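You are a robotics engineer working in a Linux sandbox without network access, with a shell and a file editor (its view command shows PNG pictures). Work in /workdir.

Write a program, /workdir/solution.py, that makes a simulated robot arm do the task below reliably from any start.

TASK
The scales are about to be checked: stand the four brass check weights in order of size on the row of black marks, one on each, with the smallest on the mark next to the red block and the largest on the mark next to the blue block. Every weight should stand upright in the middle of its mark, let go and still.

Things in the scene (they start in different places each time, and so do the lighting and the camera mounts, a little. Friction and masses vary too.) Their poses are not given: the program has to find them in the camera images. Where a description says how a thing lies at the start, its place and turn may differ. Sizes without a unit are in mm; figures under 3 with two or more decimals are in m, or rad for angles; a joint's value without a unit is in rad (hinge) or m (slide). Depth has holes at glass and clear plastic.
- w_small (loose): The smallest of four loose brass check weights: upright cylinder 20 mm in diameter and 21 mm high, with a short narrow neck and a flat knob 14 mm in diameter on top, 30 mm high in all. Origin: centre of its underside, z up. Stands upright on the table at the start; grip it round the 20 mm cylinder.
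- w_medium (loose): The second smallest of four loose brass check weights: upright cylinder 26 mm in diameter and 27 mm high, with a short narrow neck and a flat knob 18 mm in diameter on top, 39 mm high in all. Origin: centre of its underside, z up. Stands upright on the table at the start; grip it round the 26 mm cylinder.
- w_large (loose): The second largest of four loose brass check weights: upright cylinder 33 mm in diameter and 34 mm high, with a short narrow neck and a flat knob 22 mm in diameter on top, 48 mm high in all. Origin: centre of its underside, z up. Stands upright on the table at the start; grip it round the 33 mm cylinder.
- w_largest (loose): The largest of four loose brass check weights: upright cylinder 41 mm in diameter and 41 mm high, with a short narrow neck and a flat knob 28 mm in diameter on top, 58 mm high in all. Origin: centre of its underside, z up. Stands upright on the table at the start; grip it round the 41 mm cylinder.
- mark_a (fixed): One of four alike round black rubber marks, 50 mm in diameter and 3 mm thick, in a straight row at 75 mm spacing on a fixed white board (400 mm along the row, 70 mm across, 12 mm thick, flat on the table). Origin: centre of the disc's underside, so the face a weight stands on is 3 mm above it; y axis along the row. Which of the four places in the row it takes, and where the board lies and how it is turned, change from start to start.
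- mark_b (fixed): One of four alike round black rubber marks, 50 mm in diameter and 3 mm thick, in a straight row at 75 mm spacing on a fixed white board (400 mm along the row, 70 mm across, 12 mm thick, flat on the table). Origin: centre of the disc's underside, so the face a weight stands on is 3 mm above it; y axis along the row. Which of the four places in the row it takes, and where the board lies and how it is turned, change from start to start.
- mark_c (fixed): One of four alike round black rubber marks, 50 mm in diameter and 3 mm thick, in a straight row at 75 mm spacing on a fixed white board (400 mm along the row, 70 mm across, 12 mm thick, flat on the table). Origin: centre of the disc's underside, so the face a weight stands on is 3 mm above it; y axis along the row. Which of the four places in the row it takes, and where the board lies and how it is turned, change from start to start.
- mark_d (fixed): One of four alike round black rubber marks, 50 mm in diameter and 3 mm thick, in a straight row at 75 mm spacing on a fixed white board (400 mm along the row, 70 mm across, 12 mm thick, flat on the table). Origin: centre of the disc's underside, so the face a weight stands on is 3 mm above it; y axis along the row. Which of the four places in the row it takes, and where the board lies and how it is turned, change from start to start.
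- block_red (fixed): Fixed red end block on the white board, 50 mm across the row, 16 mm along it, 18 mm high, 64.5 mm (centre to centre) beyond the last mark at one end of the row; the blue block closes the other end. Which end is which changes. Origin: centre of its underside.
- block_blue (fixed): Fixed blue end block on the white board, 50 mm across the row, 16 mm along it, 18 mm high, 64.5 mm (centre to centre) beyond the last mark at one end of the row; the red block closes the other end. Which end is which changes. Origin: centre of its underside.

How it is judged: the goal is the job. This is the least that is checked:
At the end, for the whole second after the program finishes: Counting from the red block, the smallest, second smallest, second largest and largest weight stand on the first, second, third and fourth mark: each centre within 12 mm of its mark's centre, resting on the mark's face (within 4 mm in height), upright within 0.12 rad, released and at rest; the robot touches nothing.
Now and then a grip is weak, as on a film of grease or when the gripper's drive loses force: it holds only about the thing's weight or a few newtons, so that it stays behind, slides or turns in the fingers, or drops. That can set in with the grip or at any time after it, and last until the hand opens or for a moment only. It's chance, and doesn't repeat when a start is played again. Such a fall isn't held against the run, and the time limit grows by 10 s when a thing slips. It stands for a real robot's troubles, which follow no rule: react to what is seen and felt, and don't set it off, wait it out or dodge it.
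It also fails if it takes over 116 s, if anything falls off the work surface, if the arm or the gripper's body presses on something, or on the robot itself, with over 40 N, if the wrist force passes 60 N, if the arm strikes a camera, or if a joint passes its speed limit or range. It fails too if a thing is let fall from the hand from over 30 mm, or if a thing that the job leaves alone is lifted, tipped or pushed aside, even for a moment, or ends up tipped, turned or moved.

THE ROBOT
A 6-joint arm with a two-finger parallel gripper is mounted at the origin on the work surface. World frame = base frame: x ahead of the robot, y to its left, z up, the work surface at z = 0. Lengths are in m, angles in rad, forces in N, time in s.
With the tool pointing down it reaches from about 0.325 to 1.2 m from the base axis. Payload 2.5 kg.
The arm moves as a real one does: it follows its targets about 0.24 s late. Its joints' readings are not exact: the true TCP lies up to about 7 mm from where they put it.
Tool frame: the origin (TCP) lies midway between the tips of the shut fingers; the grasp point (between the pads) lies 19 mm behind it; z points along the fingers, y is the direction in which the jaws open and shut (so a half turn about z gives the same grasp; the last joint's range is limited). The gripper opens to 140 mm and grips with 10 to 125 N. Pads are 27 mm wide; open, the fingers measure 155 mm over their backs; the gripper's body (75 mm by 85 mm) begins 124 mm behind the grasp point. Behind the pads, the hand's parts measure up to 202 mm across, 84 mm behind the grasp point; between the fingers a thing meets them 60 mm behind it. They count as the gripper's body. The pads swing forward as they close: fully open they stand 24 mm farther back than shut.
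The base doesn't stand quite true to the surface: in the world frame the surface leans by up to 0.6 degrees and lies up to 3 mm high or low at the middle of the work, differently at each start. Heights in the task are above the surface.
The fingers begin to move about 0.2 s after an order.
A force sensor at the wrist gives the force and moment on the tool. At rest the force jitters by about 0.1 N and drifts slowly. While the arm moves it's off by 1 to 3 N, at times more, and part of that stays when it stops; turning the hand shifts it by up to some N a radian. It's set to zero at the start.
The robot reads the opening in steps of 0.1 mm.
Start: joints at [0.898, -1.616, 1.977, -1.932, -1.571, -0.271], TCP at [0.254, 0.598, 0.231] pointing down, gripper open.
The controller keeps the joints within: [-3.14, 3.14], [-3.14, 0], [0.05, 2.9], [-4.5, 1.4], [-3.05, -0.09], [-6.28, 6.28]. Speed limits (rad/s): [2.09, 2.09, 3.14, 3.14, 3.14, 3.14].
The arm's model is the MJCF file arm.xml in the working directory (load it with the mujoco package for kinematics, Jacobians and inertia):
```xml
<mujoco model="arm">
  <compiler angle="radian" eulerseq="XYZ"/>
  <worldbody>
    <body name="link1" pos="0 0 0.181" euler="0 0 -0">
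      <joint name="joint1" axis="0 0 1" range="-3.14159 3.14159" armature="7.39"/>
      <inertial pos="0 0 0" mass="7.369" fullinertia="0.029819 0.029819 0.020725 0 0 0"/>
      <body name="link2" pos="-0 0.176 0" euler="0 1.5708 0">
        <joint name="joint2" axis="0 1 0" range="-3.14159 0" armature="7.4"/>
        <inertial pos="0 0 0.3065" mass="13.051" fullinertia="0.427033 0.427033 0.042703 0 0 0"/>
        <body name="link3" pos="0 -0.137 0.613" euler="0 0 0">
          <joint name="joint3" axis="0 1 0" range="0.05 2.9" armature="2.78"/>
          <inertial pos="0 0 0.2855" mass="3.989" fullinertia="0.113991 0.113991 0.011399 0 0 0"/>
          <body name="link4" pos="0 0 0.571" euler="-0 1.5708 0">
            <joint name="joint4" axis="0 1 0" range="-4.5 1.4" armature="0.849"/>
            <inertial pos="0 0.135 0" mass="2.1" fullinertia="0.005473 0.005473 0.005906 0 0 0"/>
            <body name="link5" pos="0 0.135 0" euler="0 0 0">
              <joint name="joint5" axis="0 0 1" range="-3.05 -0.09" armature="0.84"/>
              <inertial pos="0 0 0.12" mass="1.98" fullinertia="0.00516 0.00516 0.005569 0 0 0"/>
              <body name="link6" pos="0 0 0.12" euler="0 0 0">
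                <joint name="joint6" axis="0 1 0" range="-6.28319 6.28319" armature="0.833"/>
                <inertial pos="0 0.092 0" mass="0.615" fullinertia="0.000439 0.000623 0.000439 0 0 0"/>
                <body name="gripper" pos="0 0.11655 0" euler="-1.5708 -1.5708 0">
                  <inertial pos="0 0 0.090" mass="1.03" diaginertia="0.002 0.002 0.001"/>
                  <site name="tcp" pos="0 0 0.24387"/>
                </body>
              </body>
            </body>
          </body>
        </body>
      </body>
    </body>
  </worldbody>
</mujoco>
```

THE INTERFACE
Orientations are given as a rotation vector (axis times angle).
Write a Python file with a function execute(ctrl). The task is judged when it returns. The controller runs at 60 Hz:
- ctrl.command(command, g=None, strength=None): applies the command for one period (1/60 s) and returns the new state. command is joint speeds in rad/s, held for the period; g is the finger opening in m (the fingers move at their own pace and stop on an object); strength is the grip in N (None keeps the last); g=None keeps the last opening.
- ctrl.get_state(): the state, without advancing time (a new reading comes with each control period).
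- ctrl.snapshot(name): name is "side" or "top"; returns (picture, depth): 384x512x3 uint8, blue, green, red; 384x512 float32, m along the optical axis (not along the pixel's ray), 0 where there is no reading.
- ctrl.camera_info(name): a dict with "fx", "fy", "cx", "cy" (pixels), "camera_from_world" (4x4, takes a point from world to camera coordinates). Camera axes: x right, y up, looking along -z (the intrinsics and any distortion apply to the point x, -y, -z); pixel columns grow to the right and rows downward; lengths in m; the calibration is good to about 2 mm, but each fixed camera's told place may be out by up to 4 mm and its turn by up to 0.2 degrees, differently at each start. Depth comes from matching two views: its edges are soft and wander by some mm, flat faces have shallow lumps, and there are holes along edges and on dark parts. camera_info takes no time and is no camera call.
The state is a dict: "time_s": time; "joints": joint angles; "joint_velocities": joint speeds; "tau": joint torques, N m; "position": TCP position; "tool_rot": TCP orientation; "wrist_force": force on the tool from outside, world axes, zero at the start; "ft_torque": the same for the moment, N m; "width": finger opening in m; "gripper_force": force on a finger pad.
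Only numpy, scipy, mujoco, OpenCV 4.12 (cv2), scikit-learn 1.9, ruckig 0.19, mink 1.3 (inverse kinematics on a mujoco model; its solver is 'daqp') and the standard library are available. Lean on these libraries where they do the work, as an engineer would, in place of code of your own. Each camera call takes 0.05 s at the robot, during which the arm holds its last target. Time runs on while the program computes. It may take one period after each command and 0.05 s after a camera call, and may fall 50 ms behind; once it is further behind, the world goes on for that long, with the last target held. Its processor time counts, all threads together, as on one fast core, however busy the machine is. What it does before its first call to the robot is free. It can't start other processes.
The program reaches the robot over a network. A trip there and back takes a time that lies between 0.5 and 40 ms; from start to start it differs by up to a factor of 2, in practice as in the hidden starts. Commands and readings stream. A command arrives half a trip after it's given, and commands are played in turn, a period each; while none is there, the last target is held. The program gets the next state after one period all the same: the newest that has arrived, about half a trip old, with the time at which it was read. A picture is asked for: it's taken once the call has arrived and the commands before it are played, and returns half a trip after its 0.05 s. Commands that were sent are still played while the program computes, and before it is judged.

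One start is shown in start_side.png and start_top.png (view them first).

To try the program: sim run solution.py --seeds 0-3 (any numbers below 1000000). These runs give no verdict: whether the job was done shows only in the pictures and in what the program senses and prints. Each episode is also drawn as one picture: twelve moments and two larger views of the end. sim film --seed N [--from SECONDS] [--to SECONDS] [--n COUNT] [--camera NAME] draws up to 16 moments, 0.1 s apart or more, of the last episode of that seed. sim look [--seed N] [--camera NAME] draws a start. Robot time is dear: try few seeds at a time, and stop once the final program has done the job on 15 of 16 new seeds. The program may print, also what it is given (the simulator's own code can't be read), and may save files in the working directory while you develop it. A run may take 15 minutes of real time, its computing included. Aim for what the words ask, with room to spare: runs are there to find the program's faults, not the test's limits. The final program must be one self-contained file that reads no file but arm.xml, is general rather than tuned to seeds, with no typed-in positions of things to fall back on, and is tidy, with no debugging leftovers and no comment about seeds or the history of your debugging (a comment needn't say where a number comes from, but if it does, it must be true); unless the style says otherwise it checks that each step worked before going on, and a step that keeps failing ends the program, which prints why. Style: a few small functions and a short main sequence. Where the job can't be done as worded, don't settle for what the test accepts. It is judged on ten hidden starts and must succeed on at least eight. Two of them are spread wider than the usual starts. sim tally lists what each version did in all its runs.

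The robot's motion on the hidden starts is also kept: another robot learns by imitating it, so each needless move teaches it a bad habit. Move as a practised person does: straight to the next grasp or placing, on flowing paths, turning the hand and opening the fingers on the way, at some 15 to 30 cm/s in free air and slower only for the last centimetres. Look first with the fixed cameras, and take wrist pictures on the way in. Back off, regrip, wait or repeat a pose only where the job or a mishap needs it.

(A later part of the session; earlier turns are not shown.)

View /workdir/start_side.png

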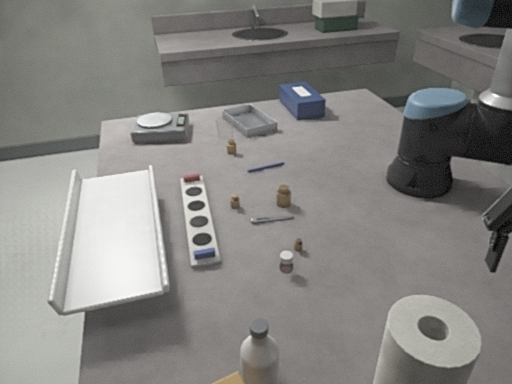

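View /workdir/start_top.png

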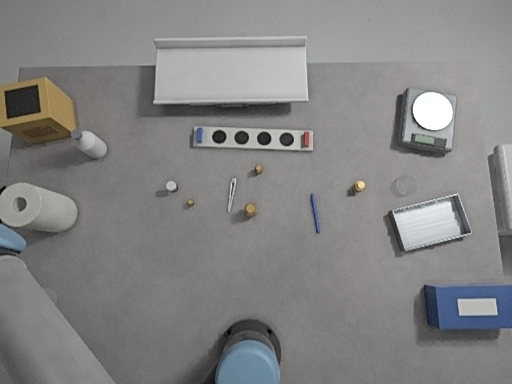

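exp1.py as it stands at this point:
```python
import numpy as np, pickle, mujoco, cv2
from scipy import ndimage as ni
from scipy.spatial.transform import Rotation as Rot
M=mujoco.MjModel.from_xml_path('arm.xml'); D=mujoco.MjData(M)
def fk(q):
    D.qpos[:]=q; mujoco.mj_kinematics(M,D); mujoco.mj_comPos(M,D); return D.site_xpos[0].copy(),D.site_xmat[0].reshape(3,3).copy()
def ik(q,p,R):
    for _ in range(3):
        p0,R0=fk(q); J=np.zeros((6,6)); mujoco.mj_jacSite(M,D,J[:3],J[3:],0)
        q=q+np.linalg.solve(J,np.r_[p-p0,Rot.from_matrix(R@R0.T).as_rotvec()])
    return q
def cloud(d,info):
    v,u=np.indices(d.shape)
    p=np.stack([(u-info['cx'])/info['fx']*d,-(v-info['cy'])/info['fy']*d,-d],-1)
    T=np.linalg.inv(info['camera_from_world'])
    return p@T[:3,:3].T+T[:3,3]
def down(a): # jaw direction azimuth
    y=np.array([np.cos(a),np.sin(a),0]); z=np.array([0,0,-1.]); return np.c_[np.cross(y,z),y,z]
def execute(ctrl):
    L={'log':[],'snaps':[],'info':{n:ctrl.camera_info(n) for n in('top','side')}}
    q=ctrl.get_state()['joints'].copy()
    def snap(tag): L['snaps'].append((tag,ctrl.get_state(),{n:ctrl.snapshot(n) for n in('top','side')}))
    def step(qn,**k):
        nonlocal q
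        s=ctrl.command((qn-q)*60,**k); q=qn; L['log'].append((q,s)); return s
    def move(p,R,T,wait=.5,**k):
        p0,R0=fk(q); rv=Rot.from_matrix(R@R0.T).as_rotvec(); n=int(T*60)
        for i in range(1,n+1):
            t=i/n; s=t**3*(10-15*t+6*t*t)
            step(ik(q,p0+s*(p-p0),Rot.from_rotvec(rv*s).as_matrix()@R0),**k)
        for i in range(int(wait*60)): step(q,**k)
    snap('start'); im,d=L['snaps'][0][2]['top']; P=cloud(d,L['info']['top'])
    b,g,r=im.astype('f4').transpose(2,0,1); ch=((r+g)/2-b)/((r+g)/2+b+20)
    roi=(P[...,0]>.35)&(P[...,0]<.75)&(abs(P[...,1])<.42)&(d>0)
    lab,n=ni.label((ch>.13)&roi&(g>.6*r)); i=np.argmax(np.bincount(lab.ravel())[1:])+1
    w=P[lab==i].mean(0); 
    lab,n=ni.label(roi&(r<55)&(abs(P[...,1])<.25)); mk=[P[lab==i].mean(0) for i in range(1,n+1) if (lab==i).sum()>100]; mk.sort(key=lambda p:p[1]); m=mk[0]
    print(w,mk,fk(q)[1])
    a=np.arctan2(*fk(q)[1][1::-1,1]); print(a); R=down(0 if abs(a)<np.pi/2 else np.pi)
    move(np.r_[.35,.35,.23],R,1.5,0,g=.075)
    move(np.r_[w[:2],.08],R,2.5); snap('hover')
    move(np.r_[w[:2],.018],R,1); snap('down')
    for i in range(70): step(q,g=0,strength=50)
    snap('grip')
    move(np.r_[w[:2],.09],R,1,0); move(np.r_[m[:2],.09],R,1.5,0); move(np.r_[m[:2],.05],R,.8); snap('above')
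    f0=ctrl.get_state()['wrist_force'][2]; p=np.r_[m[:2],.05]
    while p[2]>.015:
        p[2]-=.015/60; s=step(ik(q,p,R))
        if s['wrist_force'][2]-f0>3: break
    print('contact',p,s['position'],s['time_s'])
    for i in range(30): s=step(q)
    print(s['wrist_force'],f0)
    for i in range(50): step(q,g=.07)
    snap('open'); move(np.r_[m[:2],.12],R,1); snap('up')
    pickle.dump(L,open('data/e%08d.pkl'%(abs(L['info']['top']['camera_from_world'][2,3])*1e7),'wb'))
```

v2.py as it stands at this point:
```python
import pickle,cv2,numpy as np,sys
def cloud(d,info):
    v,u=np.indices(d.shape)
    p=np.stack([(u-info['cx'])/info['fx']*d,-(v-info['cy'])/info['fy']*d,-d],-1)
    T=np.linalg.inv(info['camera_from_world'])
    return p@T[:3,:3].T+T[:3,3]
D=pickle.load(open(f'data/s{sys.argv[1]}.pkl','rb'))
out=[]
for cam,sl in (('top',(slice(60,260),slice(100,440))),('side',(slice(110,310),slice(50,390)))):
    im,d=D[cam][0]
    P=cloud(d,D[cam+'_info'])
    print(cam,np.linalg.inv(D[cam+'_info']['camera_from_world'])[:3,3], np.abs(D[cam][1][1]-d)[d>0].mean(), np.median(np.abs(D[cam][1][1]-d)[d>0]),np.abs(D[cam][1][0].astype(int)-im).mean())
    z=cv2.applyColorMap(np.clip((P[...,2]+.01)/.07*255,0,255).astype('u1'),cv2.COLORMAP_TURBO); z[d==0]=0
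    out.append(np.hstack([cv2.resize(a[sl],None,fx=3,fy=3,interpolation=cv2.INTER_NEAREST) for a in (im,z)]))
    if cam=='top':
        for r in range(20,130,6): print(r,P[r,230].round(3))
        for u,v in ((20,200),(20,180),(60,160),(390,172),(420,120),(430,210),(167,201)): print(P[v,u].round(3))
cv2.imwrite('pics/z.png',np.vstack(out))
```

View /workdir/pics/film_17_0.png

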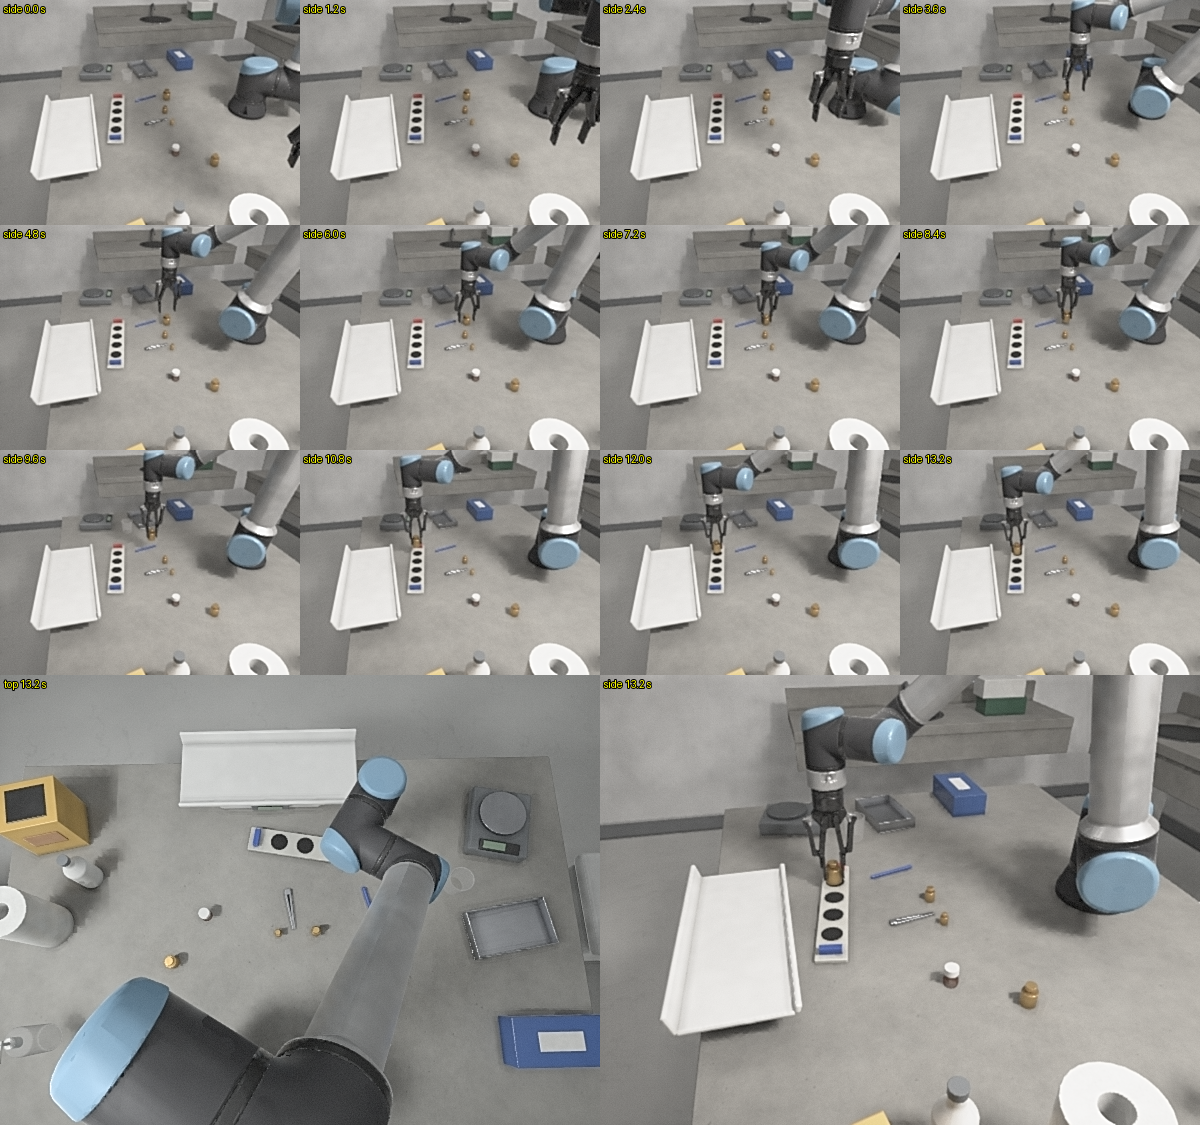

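```bash
cd /workdir; python - <<'E'
s=open('exp1.py').read()
s=s.replace("move(np.r_[m[:2],.05],R,.8)","move(np.r_[m[:2],.042],R,.8)").replace("p=np.r_[m[:2],.05]","p=np.r_[m[:2],.042]").replace(".015/60",".008/60").replace("strength=50","strength=30")
s=s.replace("    for i in range(30): s=step(q)\n","    p1=p.copy(); z=s['position'][2]\n    for i in range(1,5): p[2]=p1[2]+(z-p1[2])*i/4; step(ik(q,p,R))\n    for i in range(30): s=step(q)\n")
s=s.replace("    print(s['wrist_force'],f0)\n","    print(s['wrist_force'],f0); snap('touch')\n")
open('exp1.py','w').write(s)
E
sim run exp1.py --seeds 1; cat > v4.py <<'E'
import pickle,glob,cv2,numpy as np
from exp1 import *
L=pickle.load(open(sorted(glob.glob('data/e*'))[0],'rb'))
np.set_printoptions(suppress=True,linewidth=200)
for i,(q,s) in enumerate(L['log']):
    if i%10==0 or (i>700 and i%2==0 and abs(s['wrist_force'][2]+3)>3) or (.036<s['width']<.07 and i%2==0 and i<500): print(i,round(s['time_s'],3),(fk(q)[0]*1e3).round(1),(s['position']*1e3).round(1),s['wrist_force'].round(1),s['ft_torque'].round(2),round(s['width']*1e3,1),round(s['gripper_force'],1))
rows=[]
for cam in('side','top'):
  row=[];row2=[]
  for tag,s,S in L['snaps'][1:]:
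    I=L['info'][cam]; c=I['camera_from_world']@np.r_[s['position'],1]; u=int(I['cx']+I['fx']*c[0]/-c[2]); v=int(I['cy']-I['fy']*c[1]/-c[2])
    im,d=S[cam]; row.append(im[v-60:v+30,u-35:u+35])
    z=cv2.applyColorMap(np.clip((d+c[2])/.2*255+128,0,255).astype('u1'),cv2.COLORMAP_TURBO); z[d==0]=0; row2.append(z[v-60:v+30,u-35:u+35])
  rows+=[np.hstack(row),np.hstack(row2)]
cv2.imwrite('pics/z.png',cv2.resize(np.vstack(rows[:3]),None,fx=4,fy=4,interpolation=cv2.INTER_NEAREST))
E
python v4.py
```

View /workdir/pics/z.png

```text
seed 1: ran (18.23 s, 0.64 s of it while the program computed)
  peaks (forces smoothed over 0.04 s; joint_speed as a share of its limit): {'wrist_N': 25.85, 'joint_speed': 0.33}
  printed:
    [ 0.50618313 -0.01583901  0.04732147] [array([ 0.63301365, -0.01108596,  0.01557266]), array([0.62221469, 0.0623473 , 0.01663127]), array([0.61027516, 0.13775762, 0.01674925]), array([0.59738739, 0.21127949, 0.01788935])] [[ 3.91071185e-01  9.20360434e-01  9.13774530e-07]
     [ 9.20360434e-01 -3.91071185e-01 -3.71954957e-06]
     [-3.06597537e-06  2.29561058e-06 -1.00000000e+00]]
    -0.4017951804627348
    contact [ 0.63301365 -0.01108596  0.03106667] [ 0.6325399  -0.01094054  0.03264449] 13.575
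    [-5.47696074  2.43595788  6.06672756] -5.133199394937423
seed 1 drawn, picture: /workdir/pics/film_18_1.png
1 run
0 0.733 [254.2 598.2 231.2] [254.2 598.2 231.2] [-0.   0.1  0. ] [0.   0.01 0.01] 140.0 0.0
10 0.9 [255.7 594.5 231.2] [254.3 598.2 231.2] [-0.   0.1 -0. ] [ 0.01 -0.01  0.02] 140.0 0.0
20 1.067 [262.5 576.7 231.1] [255.2 595.7 231.2] [-0.8  0.6 -0.2] [ 0.1   0.03 -0.01] 109.3 0.0
30 1.233 [275.9 542.  230.9] [260.  583.6 231.1] [-0.7  1.5  0. ] [0.14 0.06 0.01] 75.2 0.0
40 1.4 [294.2 494.7 230.7] [270.8 556.7 231.2] [ 0.9  1.8 -0.6] [ 0.13  0.04 -0.01] 75.0 0.0
50 1.567 [313.9 443.5 230.5] [287.  516.1 231.3] [-0.4  1.9 -0.6] [ 0.07  0.02 -0.01] 75.0 0.0
60 1.733 [331.4 398.1 230.2] [306.  468.  231.2] [ 0.1  1.1 -1.2] [ 0.01 -0.01  0.  ] 75.0 0.0
70 1.9 [343.6 366.6 230.1] [324.1 421.2 230.9] [1.1 1.  1.8] [-0.09 -0.04 -0.01] 75.0 0.0
80 2.067 [349.2 352.1 230. ] [337.9 384.2 230.6] [0.7 0.5 0. ] [-0.14 -0.06  0.  ] 75.0 0.0
90 2.233 [350. 350. 230.] [345.9 361.9 230.2] [ 2.7  0.5 -0.6] [-0.13 -0.06  0.  ] 75.0 0.0
100 2.4 [350.6 348.7 229.5] [349.  353.1 230.1] [0.9 0.2 0.7] [-0.05 -0.03 -0.01] 75.0 0.0
110 2.567 [353.4 342.  226.7] [350.2 349.9 229.7] [ 0.5  1.3 -0.4] [ 0.02  0.01 -0.01] 75.0 0.0
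120 2.733 [359.9 326.9 220.5] [352.3 344.7 227.8] [0.2 0.9 0.7] [ 0.05  0.04 -0.01] 75.0 0.0
130 2.9 [370.2 302.6 210.6] [357.3 333.2 223.2] [-0.1  1.7  0.3] [ 0.06  0.02 -0.01] 75.0 0.0
140 3.067 [384.3 269.6 197. ] [366.  313.3 214.9] [-0.4  1.1 -0.3] [ 0.07  0.04 -0.01] 75.0 0.0
150 3.233 [401.4 229.6 180.6] [378.6 284.7 203.3] [ 1.3  1.9 -1.4] [ 0.05  0.04 -0.  ] 75.0 0.0
160 3.4 [420.3 185.3 162.5] [394.5 248.6 188.4] [1.1 0.2 0.2] [0.04 0.03 0.  ] 75.0 0.0
170 3.567 [439.8 139.8 143.8] [412.6 207.1 171.2] [-1.1  0.7 -2.3] [0.02 0.02 0.  ] 75.0 0.0
180 3.733 [458.4  96.1 125.9] [431.8 162.8 153. ] [ 1.3  1.5 -0.8] [-0.01 -0.   -0.01] 75.0 0.0
190 3.9 [474.9  57.4 110. ] [450.6 118.8 135. ] [-0.8  0.9 -1.2] [-0.04 -0.01 -0.01] 75.0 0.0
200 4.067 [488.3  26.   97.2] [467.7  78.1 118.3] [1.1 1.8 0.3] [-0.06 -0.01  0.  ] 75.0 0.0
210 4.233 [497.9   3.5  87.9] [482.1  43.3 104.2] [ 1.5 -0.3 -1. ] [-0.08 -0.02 -0.01] 75.0 0.0
220 4.4 [503.6  -9.7  82.5] [493.1  16.5  93.2] [0.6 0.9 1.5] [-0.09 -0.02 -0.01] 75.0 0.0
230 4.567 [505.9 -15.1  80.3] [500.3  -1.5  85.9] [1.7 0.3 0.3] [-0.1  -0.02 -0.  ] 75.0 0.0
240 4.733 [506.2 -15.8  80. ] [504.2 -11.1  82. ] [1.2 0.6 0.5] [-0.07 -0.01 -0.  ] 75.0 0.0
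250 4.9 [506.2 -15.8  80. ] [505.7 -14.6  80.5] [0.7 0.7 0.2] [-0.04 -0.   -0.01] 75.0 0.0
260 5.067 [506.2 -15.8  80. ] [506.1 -15.6  80.1] [0.6 0.6 0.2] [-0.02  0.02 -0.01] 75.0 0.0
270 5.367 [506.2 -15.8  80. ] [506.2 -15.8  80. ] [0.7 0.9 0.3] [-0.01  0.02 -0.01] 75.0 0.0
280 5.533 [506.2 -15.8  77.2] [506.2 -15.8  80. ] [0.8 0.9 0.5] [-0.01  0.01 -0.01] 75.0 0.0
290 5.7 [506.2 -15.8  65.4] [506.3 -15.9  78.2] [0.4 0.7 0.1] [-0.02  0.01 -0.  ] 75.0 0.0
300 5.867 [506.2 -15.8  47.1] [506.4 -15.9  70.1] [1.  0.8 0.6] [-0.02  0.02 -0.01] 75.0 0.0
310 6.033 [506.2 -15.8  29.5] [506.4 -15.9  55.2] [ 0.7 -0.2  1.3] [-0.01  0.01 -0.01] 75.0 0.0
320 6.2 [506.2 -15.8  19.6] [506.3 -15.9  38.2] [0.2 1.6 0.2] [-0.02  0.02 -0.  ] 75.0 0.0
330 6.367 [506.2 -15.8  18. ] [506.2 -15.8  25.5] [ 0.2  1.  -1.1] [-0.02  0.01 -0.01] 75.0 0.0
340 6.533 [506.2 -15.8  18. ] [506.1 -15.8  19.9] [ 0.8  0.9 -0.2] [-0.02  0.02 -0.02] 75.0 0.0
350 6.7 [506.2 -15.8  18. ] [506.2 -15.8  18.5] [0.5 0.4 0.2] [-0.01  0.02 -0.01] 75.0 0.0
360 7.0 [506.2 -15.8  18. ] [506.2 -15.8  18. ] [0.8 0.9 0.1] [-0.02  0.02 -0.01] 75.0 0.0
370 7.167 [506.2 -15.8  18. ] [506.2 -15.8  18. ] [0.8 0.8 0.2] [-0.01  0.02 -0.01] 75.0 0.0
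374 7.233 [506.2 -15.8  18. ] [506.2 -15.8  18. ] [ 0.9  0.8 -0. ] [-0.02 -0.   -0.02] 69.1 0.0
376 7.267 [506.2 -15.8  18. ] [506.2 -15.8  18. ] [ 0.9  0.8 -0. ] [-0.02  0.   -0.  ] 61.0 0.0
378 7.3 [506.2 -15.8  18. ] [506.3 -15.9  18. ] [12.1  2.   8.1] [ 0.32 -3.88  0.07] 52.8 4.7
380 7.333 [506.2 -15.8  18. ] [506.6 -16.   18.3] [0.6 0.8 0. ] [-0.02  0.01 -0.  ] 44.4 0.0
382 7.367 [506.2 -15.8  18. ] [506.6 -16.   18.3] [-2.3  1.5 15.9] [ 0.11  1.01 -0.04] 39.2 28.4
384 7.4 [506.2 -15.8  18. ] [506.7 -16.   18.4] [-1.6  1.7  9.9] [ 0.23  0.96 -0.04] 39.2 28.8
386 7.433 [506.2 -15.8  18. ] [506.7 -16.   18.4] [-1.1  1.6 10. ] [ 0.18  0.82 -0.02] 39.2 28.8
388 7.467 [506.2 -15.8  18. ] [506.7 -16.   18.4] [-1.2  1.4  9.9] [ 0.17  0.78 -0.03] 39.2 28.8
390 7.5 [506.2 -15.8  18. ] [506.7 -16.   18.4] [-1.2  1.6  9.8] [ 0.18  0.78 -0.01] 39.2 28.8
392 7.533 [506.2 -15.8  18. ] [506.7 -16.   18.4] [-1.2  1.5  9.4] [ 0.17  0.78 -0.03] 39.2 28.8
394 7.567 [506.2 -15.8  18. ] [506.7 -16.   18.4] [-1.3  1.5  9.6] [ 0.17  0.78 -0.04] 39.2 28.8
396 7.6 [506.2 -15.8  18. ] [506.7 -16.   18.4] [-1.1  1.5  9.7] [ 0.18  0.77 -0.02] 39.2 28.8
398 7.633 [506.2 -15.8  18. ] [506.7 -16.   18.4] [-1.2  1.7  9.6] [ 0.17  0.78 -0.02] 39.2 28.8
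400 7.667 [506.2 -15.8  18. ] [506.7 -16.   18.4] [-1.2  1.5  9.7] [ 0.18  0.76 -0.02] 39.2 28.8
402 7.7 [506.2 -15.8  18. ] [506.7 -16.   18.4] [-1.1  1.4  9.6] [ 0.18  0.78 -0.03] 39.2 28.8
404 7.733 [506.2 -15.8  18. ] [506.7 -16.   18.4] [-1.2  1.6  9.7] [ 0.16  0.78 -0.03] 39.2 28.8
406 7.767 [506.2 -15.8  18. ] [506.7 -16.   18.4] [-1.2  1.5  9.6] [ 0.18  0.77 -0.04] 39.2 28.8
408 7.8 [506.2 -15.8  18. ] [506.7 -16.   18.4] [-1.3  1.5  9.8] [ 0.17  0.78 -0.02] 39.2 28.8
410 7.833 [506.2 -15.8  18. ] [506.6 -16.   18.4] [-1.2  1.5  9.6] [ 0.16  0.78 -0.03] 39.2 28.8
412 7.867 [506.2 -15.8  18. ] [506.7 -16.   18.4] [-1.2  1.5  9.8] [ 0.17  0.78 -0.02] 39.2 28.8
414 7.9 [506.2 -15.8  18. ] [506.7 -16.   18.4] [-1.2  1.5  9.6] [ 0.17  0.78 -0.02] 39.2 28.8
416 7.933 [506.2 -15.8  18. ] [506.7 -16.   18.4] [-1.1  1.6  9.7] [ 0.18  0.76 -0.03] 39.2 28.8
418 7.967 [506.2 -15.8  18. ] [506.7 -16.   18.4] [-1.   1.5  9.7] [ 0.18  0.76 -0.02] 39.2 28.8
420 8.0 [506.2 -15.8  18. ] [506.7 -16.   18.5] [-1.2  1.6  9.8] [ 0.17  0.77 -0.03] 39.2 28.8
422 8.033 [506.2 -15.8  18. ] [506.7 -16.   18.4] [-1.1  1.4  9.7] [ 0.17  0.77 -0.02] 39.2 28.8
424 8.067 [506.2 -15.8  18. ] [506.7 -16.   18.4] [-1.1  1.6  9.6] [ 0.17  0.77 -0.02] 39.2 28.8
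426 8.1 [506.2 -15.8  18. ] [506.7 -16.   18.4] [-1.2  1.5  9.7] [ 0.17  0.75 -0.02] 39.2 28.8
428 8.133 [506.2 -15.8  18. ] [506.7 -16.   18.4] [-1.2  1.6  9.6] [ 0.17  0.76 -0.03] 39.2 28.8
430 8.3 [506.2 -15.8  18. ] [506.7 -16.   18.4] [-1.2  1.4  9.7] [ 0.17  0.77 -0.03] 39.2 28.8
432 8.333 [506.2 -15.8  18.1] [506.7 -16.   18.4] [-1.1  1.5  9.7] [ 0.17  0.76 -0.03] 39.2 28.8
434 8.367 [506.2 -15.8  18.4] [506.7 -16.   18.4] [-1.3  1.5  9.8] [ 0.18  0.76 -0.02] 39.2 28.8
436 8.4 [506.2 -15.8  19. ] [506.7 -16.   18.4] [-1.   1.5  9.7] [ 0.17  0.77 -0.02] 39.2 28.8
438 8.433 [506.2 -15.8  19.9] [506.7 -16.   18.4] [-0.9  1.6  9.1] [ 0.15  0.7  -0.03] 39.2 28.9
440 8.467 [506.2 -15.8  21.3] [506.6 -16.   18.5] [-0.   1.   7.1] [ 0.04  0.38 -0.01] 39.1 29.0
442 8.5 [506.2 -15.8  23.1] [506.6 -16.   18.5] [2.2 0.3 2.1] [-0.19 -0.39  0.01] 39.1 29.3
444 8.533 [506.2 -15.8  25.5] [506.5 -16.   18.6] [ 1.2  0.5 -2.6] [-0.09 -0.21  0.  ] 39.1 29.6
446 8.567 [506.2 -15.8  28.2] [506.1 -15.8  18.7] [ 0.3  0.9 -6. ] [ 0.06  0.07 -0.  ] 39.0 29.8
448 8.6 [506.2 -15.8  31.4] [505.8 -15.7  19.1] [ 0.1  1.5 -6.3] [ 0.06  0.07 -0.02] 39.0 29.8
450 8.633 [506.2 -15.8  34.9] [505.7 -15.6  19.8] [ 0.3  1.2 -5.9] [ 0.05  0.06 -0.01] 39.0 29.8
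452 8.667 [506.2 -15.8  38.8] [505.6 -15.6  20.9] [ 0.1  1.1 -6.3] [ 0.03  0.04 -0.01] 39.0 29.8
454 8.7 [506.2 -15.8  43. ] [505.6 -15.6  22.4] [ 0.6  0.7 -6.6] [ 0.04  0.03 -0.  ] 39.0 29.8
456 8.733 [506.2 -15.8  47.3] [505.6 -15.6  24.2] [ 1.1  0.5 -6.6] [ 0.03  0.02 -0.01] 39.0 29.8
458 8.767 [506.2 -15.8  51.8] [505.6 -15.6  26.4] [ 1.1  0.6 -6.1] [ 0.03  0.02 -0.01] 39.0 29.8
460 8.8 [506.2 -15.8  56.2] [505.6 -15.6  29. ] [ 0.9  0.3 -6.3] [ 0.04  0.03 -0.01] 39.0 29.8
462 8.833 [506.2 -15.8  60.7] [505.6 -15.6  31.9] [ 1.1  0.2 -5.9] [ 0.03  0.03 -0.01] 39.0 29.8
464 8.867 [506.2 -15.8  65. ] [505.7 -15.6  35.1] [ 0.  0. -6.] [ 0.04  0.04 -0.01] 39.0 29.8
466 8.9 [506.2 -15.8  69.2] [505.7 -15.7  38.6] [-0.1  0.1 -7.1] [ 0.03  0.02 -0.  ] 39.0 29.8
468 8.933 [506.2 -15.8  73.1] [505.8 -15.7  42.4] [-0.4  1.1 -6.9] [ 0.02  0.02 -0.01] 39.0 29.8
470 8.967 [506.2 -15.8  76.6] [505.8 -15.7  46.3] [ 0.3  0.  -5.8] [ 0.03  0.02 -0.  ] 39.0 29.8
472 9.0 [506.2 -15.8  79.8] [505.9 -15.7  50.2] [ 0.4  0.2 -6.1] [ 0.04  0.02 -0.01] 39.0 29.8
474 9.033 [506.2 -15.8  82.5] [505.9 -15.7  54.3] [ 0.6  0.1 -6. ] [ 0.02  0.01 -0.02] 39.0 29.9
476 9.067 [506.2 -15.8  84.9] [506.  -15.8  58.3] [ 0.7  0.7 -5.5] [ 0.03  0.02 -0.01] 39.0 29.9
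478 9.1 [506.2 -15.8  86.7] [506.  -15.8  62.2] [ 0.4  0.1 -5.3] [0.02 0.02 0.  ] 39.0 29.9
480 9.133 [506.2 -15.8  88.1] [506.1 -15.8  66. ] [ 0.2  1.  -4.4] [ 0.02  0.02 -0.01] 39.0 29.9
482 9.167 [506.2 -15.8  89. ] [506.1 -15.8  69.6] [ 0.5  0.7 -5. ] [ 0.02  0.03 -0.  ] 39.0 29.9
484 9.2 [506.2 -15.8  89.6] [506.1 -15.8  72.9] [ 1.3  1.1 -3.9] [0.04 0.02 0.  ] 39.0 29.9
486 9.233 [506.2 -15.8  89.9] [506.1 -15.8  75.9] [ 1.2  0.8 -4.1] [ 0.02  0.03 -0.02] 39.0 29.9
488 9.267 [506.2 -15.8  90. ] [506.1 -15.8  78.6] [ 0.6  1.2 -4.9] [ 0.02  0.03 -0.01] 39.0 29.9
490 9.3 [506.2 -15.8  90. ] [506.1 -15.8  80.9] [ 1.2  1.4 -4.5] [0.03 0.03 0.01] 39.0 29.9
492 9.333 [506.2 -15.8  90. ] [506.1 -15.8  82.8] [ 0.5  0.6 -4.4] [ 0.03  0.02 -0.01] 39.0 29.9
494 9.367 [506.4 -15.8  90. ] [506.  -15.8  84.4] [ 0.6  0.2 -4.6] [ 0.04  0.02 -0.01] 39.0 29.9
496 9.4 [506.7 -15.8  90. ] [506.  -15.8  85.6] [ 0.3  1.  -5.4] [ 0.03  0.03 -0.03] 39.0 29.9
498 9.433 [507.3 -15.8  90. ] [506.  -15.7  86.6] [ 0.6  0.9 -4.8] [ 0.03  0.03 -0.02] 39.0 29.9
500 9.467 [508.1 -15.8  90. ] [506.  -15.7  87.3] [ 0.4  1.  -5.2] [ 0.03  0.04 -0.01] 39.0 29.9
510 9.633 [517.2 -15.4  90. ] [507.1 -15.6  89.1] [ 0.1  0.7 -5.2] [ 0.03  0.1  -0.01] 39.0 29.9
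520 9.8 [534.9 -14.8  90. ] [513.2 -15.4  89.4] [-0.1  0.1 -3.9] [ 0.03  0.16 -0.01] 39.0 29.9
530 9.967 [559.1 -13.9  90. ] [526.9 -14.9  89.7] [-0.6  0.8 -6.3] [ 0.02  0.13 -0.01] 39.0 29.9
540 10.133 [585.3 -12.9  90. ] [547.6 -14.3  89.8] [ 1.1  0.5 -4.9] [ 0.02  0.09 -0.01] 39.0 29.9
550 10.3 [608.4 -12.   90. ] [572.1 -13.4  89.9] [ 2.7 -0.7 -4.9] [ 0.02  0.02 -0.01] 39.0 29.9
560 10.467 [624.5 -11.4  90. ] [596.  -12.5  89.9] [ 1.2  0.3 -5.1] [ 0.04 -0.05 -0.  ] 39.0 29.9
570 10.633 [631.9 -11.1  90. ] [615.  -11.8  89.8] [ 1.6  0.4 -6.3] [ 0.03 -0.1   0.  ] 39.0 29.9
580 10.8 [633.  -11.1  90. ] [626.5 -11.3  89.7] [ 0.5  1.6 -5.5] [ 0.04 -0.08 -0.02] 39.0 29.9
590 10.967 [633.  -11.1  86. ] [631.  -11.   89.5] [ 0.8  0.9 -4.8] [ 0.04 -0.02 -0.01] 39.0 29.9
600 11.133 [633.  -11.1  71.6] [632.3 -11.   87.1] [ 0.6  1.  -4.7] [ 0.03  0.   -0.01] 39.0 29.9
610 11.3 [633.  -11.1  53.6] [632.7 -11.   77.1] [ 0.1  1.6 -4.4] [ 0.03  0.01 -0.02] 39.0 29.9
620 11.467 [633.  -11.1  43.2] [632.7 -11.   61.5] [ 1.4  0.5 -6.3] [ 0.03  0.02 -0.01] 39.0 29.9
630 11.633 [633.  -11.1  42. ] [632.5 -10.9  48.7] [-0.1  0.4 -5.9] [ 0.03  0.01 -0.  ] 39.0 29.9
640 11.8 [633.  -11.1  42. ] [632.4 -10.9  43.3] [ 0.7  1.  -5.5] [ 0.03  0.02 -0.01] 39.0 29.9
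650 11.967 [633.  -11.1  42. ] [632.5 -10.9  42. ] [ 0.9  0.4 -5.3] [ 0.04  0.02 -0.01] 39.0 29.9
660 12.258 [633.  -11.1  41.6] [632.5 -10.9  41.6] [ 0.7  0.8 -5.1] [ 0.03  0.   -0.  ] 39.0 29.9
670 12.425 [633.  -11.1  40.3] [632.6 -10.9  41.4] [ 0.6  0.5 -4.9] [0.03 0.01 0.01] 39.0 29.9
680 12.592 [633.  -11.1  38.9] [632.6 -11.   40.4] [ 0.9  1.2 -5. ] [ 0.03  0.01 -0.01] 39.0 29.9
690 12.758 [633.  -11.1  37.6] [632.5 -10.9  39.2] [ 0.3  0.8 -4.6] [ 0.04  0.01 -0.  ] 39.0 29.9
700 12.925 [633.  -11.1  36.3] [632.6 -10.9  37.8] [ 1.   0.7 -4.8] [ 0.02  0.02 -0.01] 39.0 29.9
710 13.092 [633.  -11.1  34.9] [632.5 -10.9  36.5] [ 0.7  1.3 -5.2] [ 0.03  0.02 -0.01] 39.0 29.9
720 13.258 [633.  -11.1  33.6] [632.5 -10.9  35.2] [ 0.8  1.1 -5.3] [ 0.05  0.02 -0.01] 39.0 29.9
730 13.425 [633.  -11.1  32.3] [632.5 -10.9  33.8] [ 0.8  0.6 -5.4] [ 0.04  0.01 -0.01] 39.0 29.9
740 13.592 [633.  -11.1  31.5] [632.6 -10.9  32.6] [-3.1  1.9  4.5] [ 0.42  1.4  -0.05] 39.0 30.5
742 13.625 [633.  -11.1  32.3] [632.7 -11.   32.5] [-7.4  3.3 12.5] [ 0.75  3.06 -0.08] 39.0 31.1
744 13.658 [633.  -11.1  32.6] [632.7 -11.   32.4] [-11.1   4.2  19.3] [ 1.01  4.36 -0.13] 39.0 31.6
746 13.692 [633.  -11.1  32.6] [632.8 -11.   32.3] [-13.6   4.7  23.6] [ 1.19  5.3  -0.14] 39.0 32.0
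748 13.725 [633.  -11.1  32.6] [632.8 -11.   32.4] [-13.9   4.8  22.9] [ 1.18  5.36 -0.15] 39.0 32.0
750 13.758 [633.  -11.1  32.6] [632.8 -11.   32.4] [-12.4   4.2  19.6] [ 1.03  4.79 -0.13] 39.0 31.7
752 13.792 [633.  -11.1  32.6] [632.7 -11.   32.4] [-10.5   3.8  15.9] [ 0.88  4.18 -0.12] 39.0 31.4
754 13.825 [633.  -11.1  32.6] [632.7 -11.   32.5] [-9.3  3.4 13.2] [ 0.77  3.69 -0.13] 39.0 31.2
756 13.858 [633.  -11.1  32.6] [632.7 -11.   32.5] [-8.3  3.3 11.3] [ 0.7   3.33 -0.1 ] 39.0 31.1
758 13.892 [633.  -11.1  32.6] [632.7 -11.   32.5] [-7.4  2.9  9.9] [ 0.64  3.02 -0.08] 39.0 31.0
760 13.925 [633.  -11.1  32.6] [632.7 -11.   32.5] [-7.   2.9  8.8] [ 0.61  2.78 -0.08] 39.0 30.9
762 13.958 [633.  -11.1  32.6] [632.7 -11.   32.5] [-6.6  2.7  8. ] [ 0.58  2.61 -0.07] 39.0 30.9
764 13.992 [633.  -11.1  32.6] [632.7 -11.   32.5] [-5.8  2.6  7.4] [ 0.55  2.46 -0.07] 39.0 30.8
766 14.025 [633.  -11.1  32.6] [632.6 -11.   32.5] [-5.6  2.4  6.8] [ 0.52  2.38 -0.08] 39.0 30.8
768 14.058 [633.  -11.1  32.6] [632.6 -11.   32.5] [-5.5  2.6  6.4] [ 0.51  2.3  -0.07] 39.0 30.8
770 14.092 [633.  -11.1  32.6] [632.6 -11.   32.5] [-5.6  2.5  6.5] [ 0.51  2.26 -0.08] 39.0 30.7
772 14.125 [633.  -11.1  32.6] [632.6 -11.   32.5] [-5.2  2.6  6.2] [ 0.51  2.22 -0.06] 39.0 30.7
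774 14.292 [633.  -11.1  32.6] [632.6 -11.   32.6] [-5.   2.7  5.8] [ 0.49  2.11 -0.07] 39.0 30.7
776 14.325 [633.  -11.1  32.6] [632.6 -11.   32.6] [-5.   2.5  5.7] [ 0.48  2.11 -0.07] 39.0 30.7
778 14.358 [633.  -11.1  32.6] [632.6 -11.   32.6] [-5.2  2.4  5.7] [ 0.48  2.1  -0.06] 39.0 30.7
780 14.392 [633.  -11.1  32.6] [632.6 -10.9  32.6] [-4.9  2.4  5.5] [ 0.48  2.09 -0.07] 39.0 30.7
782 14.425 [633.  -11.1  32.6] [632.6 -11.   32.6] [-4.9  2.4  5.5] [ 0.48  2.1  -0.06] 39.0 30.7
784 14.458 [633.  -11.1  32.6] [632.6 -11.   32.6] [-5.1  2.4  5.4] [ 0.49  2.08 -0.07] 39.0 30.7
786 14.492 [633.  -11.1  32.6] [632.6 -11.   32.6] [-5.   2.4  5.8] [ 0.49  2.1  -0.06] 39.0 30.7
790 14.558 [633.  -11.1  32.6] [632.9 -11.   32.6] [ 0.7  1.1 -0. ] [-0.02  0.   -0.01] 53.0 0.0
792 14.592 [633.  -11.1  32.6] [633.  -11.1  32.6] [0.9 0.9 0.1] [-0.02  0.   -0.01] 61.3 0.0
794 14.625 [633.  -11.1  32.6] [633.  -11.1  32.7] [0.8 0.9 0.1] [-0.02  0.01 -0.01] 68.6 0.0
800 14.725 [633.  -11.1  32.6] [633.  -11.1  32.7] [ 0.7  0.9 -0. ] [-0.02  0.02 -0.02] 70.0 0.0
804 14.792 [633.  -11.1  32.6] [633.  -11.1  32.7] [0.8 0.8 0. ] [-0.02  0.02 -0.  ] 70.0 0.0
806 14.825 [633.  -11.1  32.6] [633.  -11.1  32.7] [0.8 0.7 0.1] [-0.01  0.02 -0.01] 70.0 0.0
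808 14.858 [633.  -11.1  32.6] [633.  -11.1  32.7] [0.9 0.9 0. ] [-0.01  0.01 -0.  ] 70.0 0.0
810 14.892 [633.  -11.1  32.6] [633.  -11.1  32.7] [ 0.9  0.9 -0.1] [-0.02  0.01 -0.  ] 70.0 0.0
812 14.925 [633.  -11.1  32.6] [633.  -11.1  32.6] [0.8 0.8 0.1] [-0.01  0.02 -0.02] 70.0 0.0
816 14.992 [633.  -11.1  32.6] [633.  -11.1  32.7] [0.8 1.1 0. ] [-0.02  0.01 -0.01] 70.0 0.0
820 15.058 [633.  -11.1  32.6] [633.  -11.1  32.7] [ 1.   1.  -0.1] [-0.03  0.01 -0.01] 70.0 0.0
822 15.092 [633.  -11.1  32.6] [633.  -11.1  32.7] [0.8 0.9 0.1] [-0.01  0.01 -0.01] 70.0 0.0
826 15.292 [633.  -11.1  32.7] [633.  -11.1  32.7] [0.9 0.8 0.1] [-0.02  0.01 -0.02] 70.0 0.0
828 15.325 [633.  -11.1  33.1] [633.  -11.1  32.7] [0.9 0.9 0. ] [-0.02  0.02 -0.01] 70.0 0.0
830 15.358 [633.  -11.1  33.8] [633.  -11.1  32.7] [ 0.8  0.9 -0. ] [-0.02  0.01  0.01] 70.0 0.0
832 15.392 [633.  -11.1  35. ] [633.  -11.1  32.7] [0.8 0.9 0. ] [-0.02  0.01 -0.01] 70.0 0.0
834 15.425 [633.  -11.1  36.7] [633.  -11.1  32.7] [1.  0.7 0.1] [-0.    0.01 -0.01] 70.0 0.0
840 15.525 [633.  -11.1  45. ] [632.9 -11.1  33.5] [ 0.5  1.1 -0.3] [-0.01  0.01 -0.02] 70.0 0.0
850 15.692 [633.  -11.1  68.2] [632.8 -11.1  40.6] [ 0.5  1.1 -1.7] [-0.02  0.02 -0.01] 70.0 0.0
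860 15.858 [633.  -11.1  94.7] [633.  -11.1  58.1] [-0.1  0.5 -0.5] [-0.02  0.01  0.  ] 70.0 0.0
864 15.925 [633.  -11.1 103.8] [633.1 -11.1  67.4] [1.4 0.8 0. ] [-0.01  0.02 -0.  ] 70.0 0.0
866 15.958 [633.  -11.1 107.6] [633.2 -11.1  72.2] [0.7 0.3 0.7] [-0.02  0.    0.01] 70.0 0.0
870 16.025 [633.  -11.1 113.8] [633.3 -11.2  82. ] [0.1 1.  0.1] [-0.01  0.01 -0.02] 70.0 0.0
878 16.158 [633.  -11.1 119.6] [633.4 -11.2  99.8] [0.2 2.  0.9] [-0.02  0.01 -0.01] 70.0 0.0
880 16.192 [633.  -11.1 119.9] [633.4 -11.2 103.4] [0.2 0.7 0.1] [-0.02  0.02  0.  ] 70.0 0.0
882 16.225 [633.  -11.1 120. ] [633.4 -11.2 106.6] [-0.1  1.2  0.4] [-0.03  0.    0.  ] 70.0 0.0
884 16.258 [633.  -11.1 120. ] [633.4 -11.2 109.4] [1.  1.3 0.7] [-0.02  0.01  0.01] 70.0 0.0
886 16.292 [633.  -11.1 120. ] [633.4 -11.2 111.8] [1.  1.3 0.8] [-0.03  0.02 -0.01] 70.0 0.0
888 16.325 [633.  -11.1 120. ] [633.4 -11.2 113.7] [1.  1.3 0.8] [-0.03  0.03 -0.01] 70.0 0.0
890 16.358 [633.  -11.1 120. ] [633.3 -11.2 115.2] [0.4 0.9 0.4] [-0.01  0.   -0.  ] 70.0 0.0
892 16.392 [633.  -11.1 120. ] [633.3 -11.2 116.4] [1.  1.  0.4] [-0.    0.01 -0.01] 70.0 0.0
894 16.425 [633.  -11.1 120. ] [633.2 -11.1 117.3] [0.9 0.5 0.3] [-0.01  0.02 -0.01] 70.0 0.0
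898 16.492 [633.  -11.1 120. ] [633.2 -11.1 118.5] [0.4 0.7 0.1] [-0.01  0.01 -0.  ] 70.0 0.0
900 16.525 [633.  -11.1 120. ] [633.1 -11.1 118.9] [ 0.5  0.7 -0.3] [-0.01  0.02 -0.01] 70.0 0.0
904 16.592 [633.  -11.1 120. ] [633.1 -11.1 119.4] [0.6 0.9 0. ] [-0.02  0.01 -0.  ] 70.0 0.0
906 16.625 [633.  -11.1 120. ] [633.1 -11.1 119.5] [0.7 0.8 0.1] [-0.01  0.01  0.  ] 70.0 0.0
908 16.658 [633.  -11.1 120. ] [633.1 -11.1 119.7] [0.6 0.8 0. ] [-0.01  0.01 -0.01] 70.0 0.0
910 16.692 [633.  -11.1 120. ] [633.1 -11.1 119.8] [0.8 0.7 0.2] [-0.01  0.03 -0.01] 70.0 0.0
912 16.725 [633.  -11.1 120. ] [633.  -11.1 119.8] [0.5 1.  0.1] [-0.02  0.01 -0.01] 70.0 0.0
```

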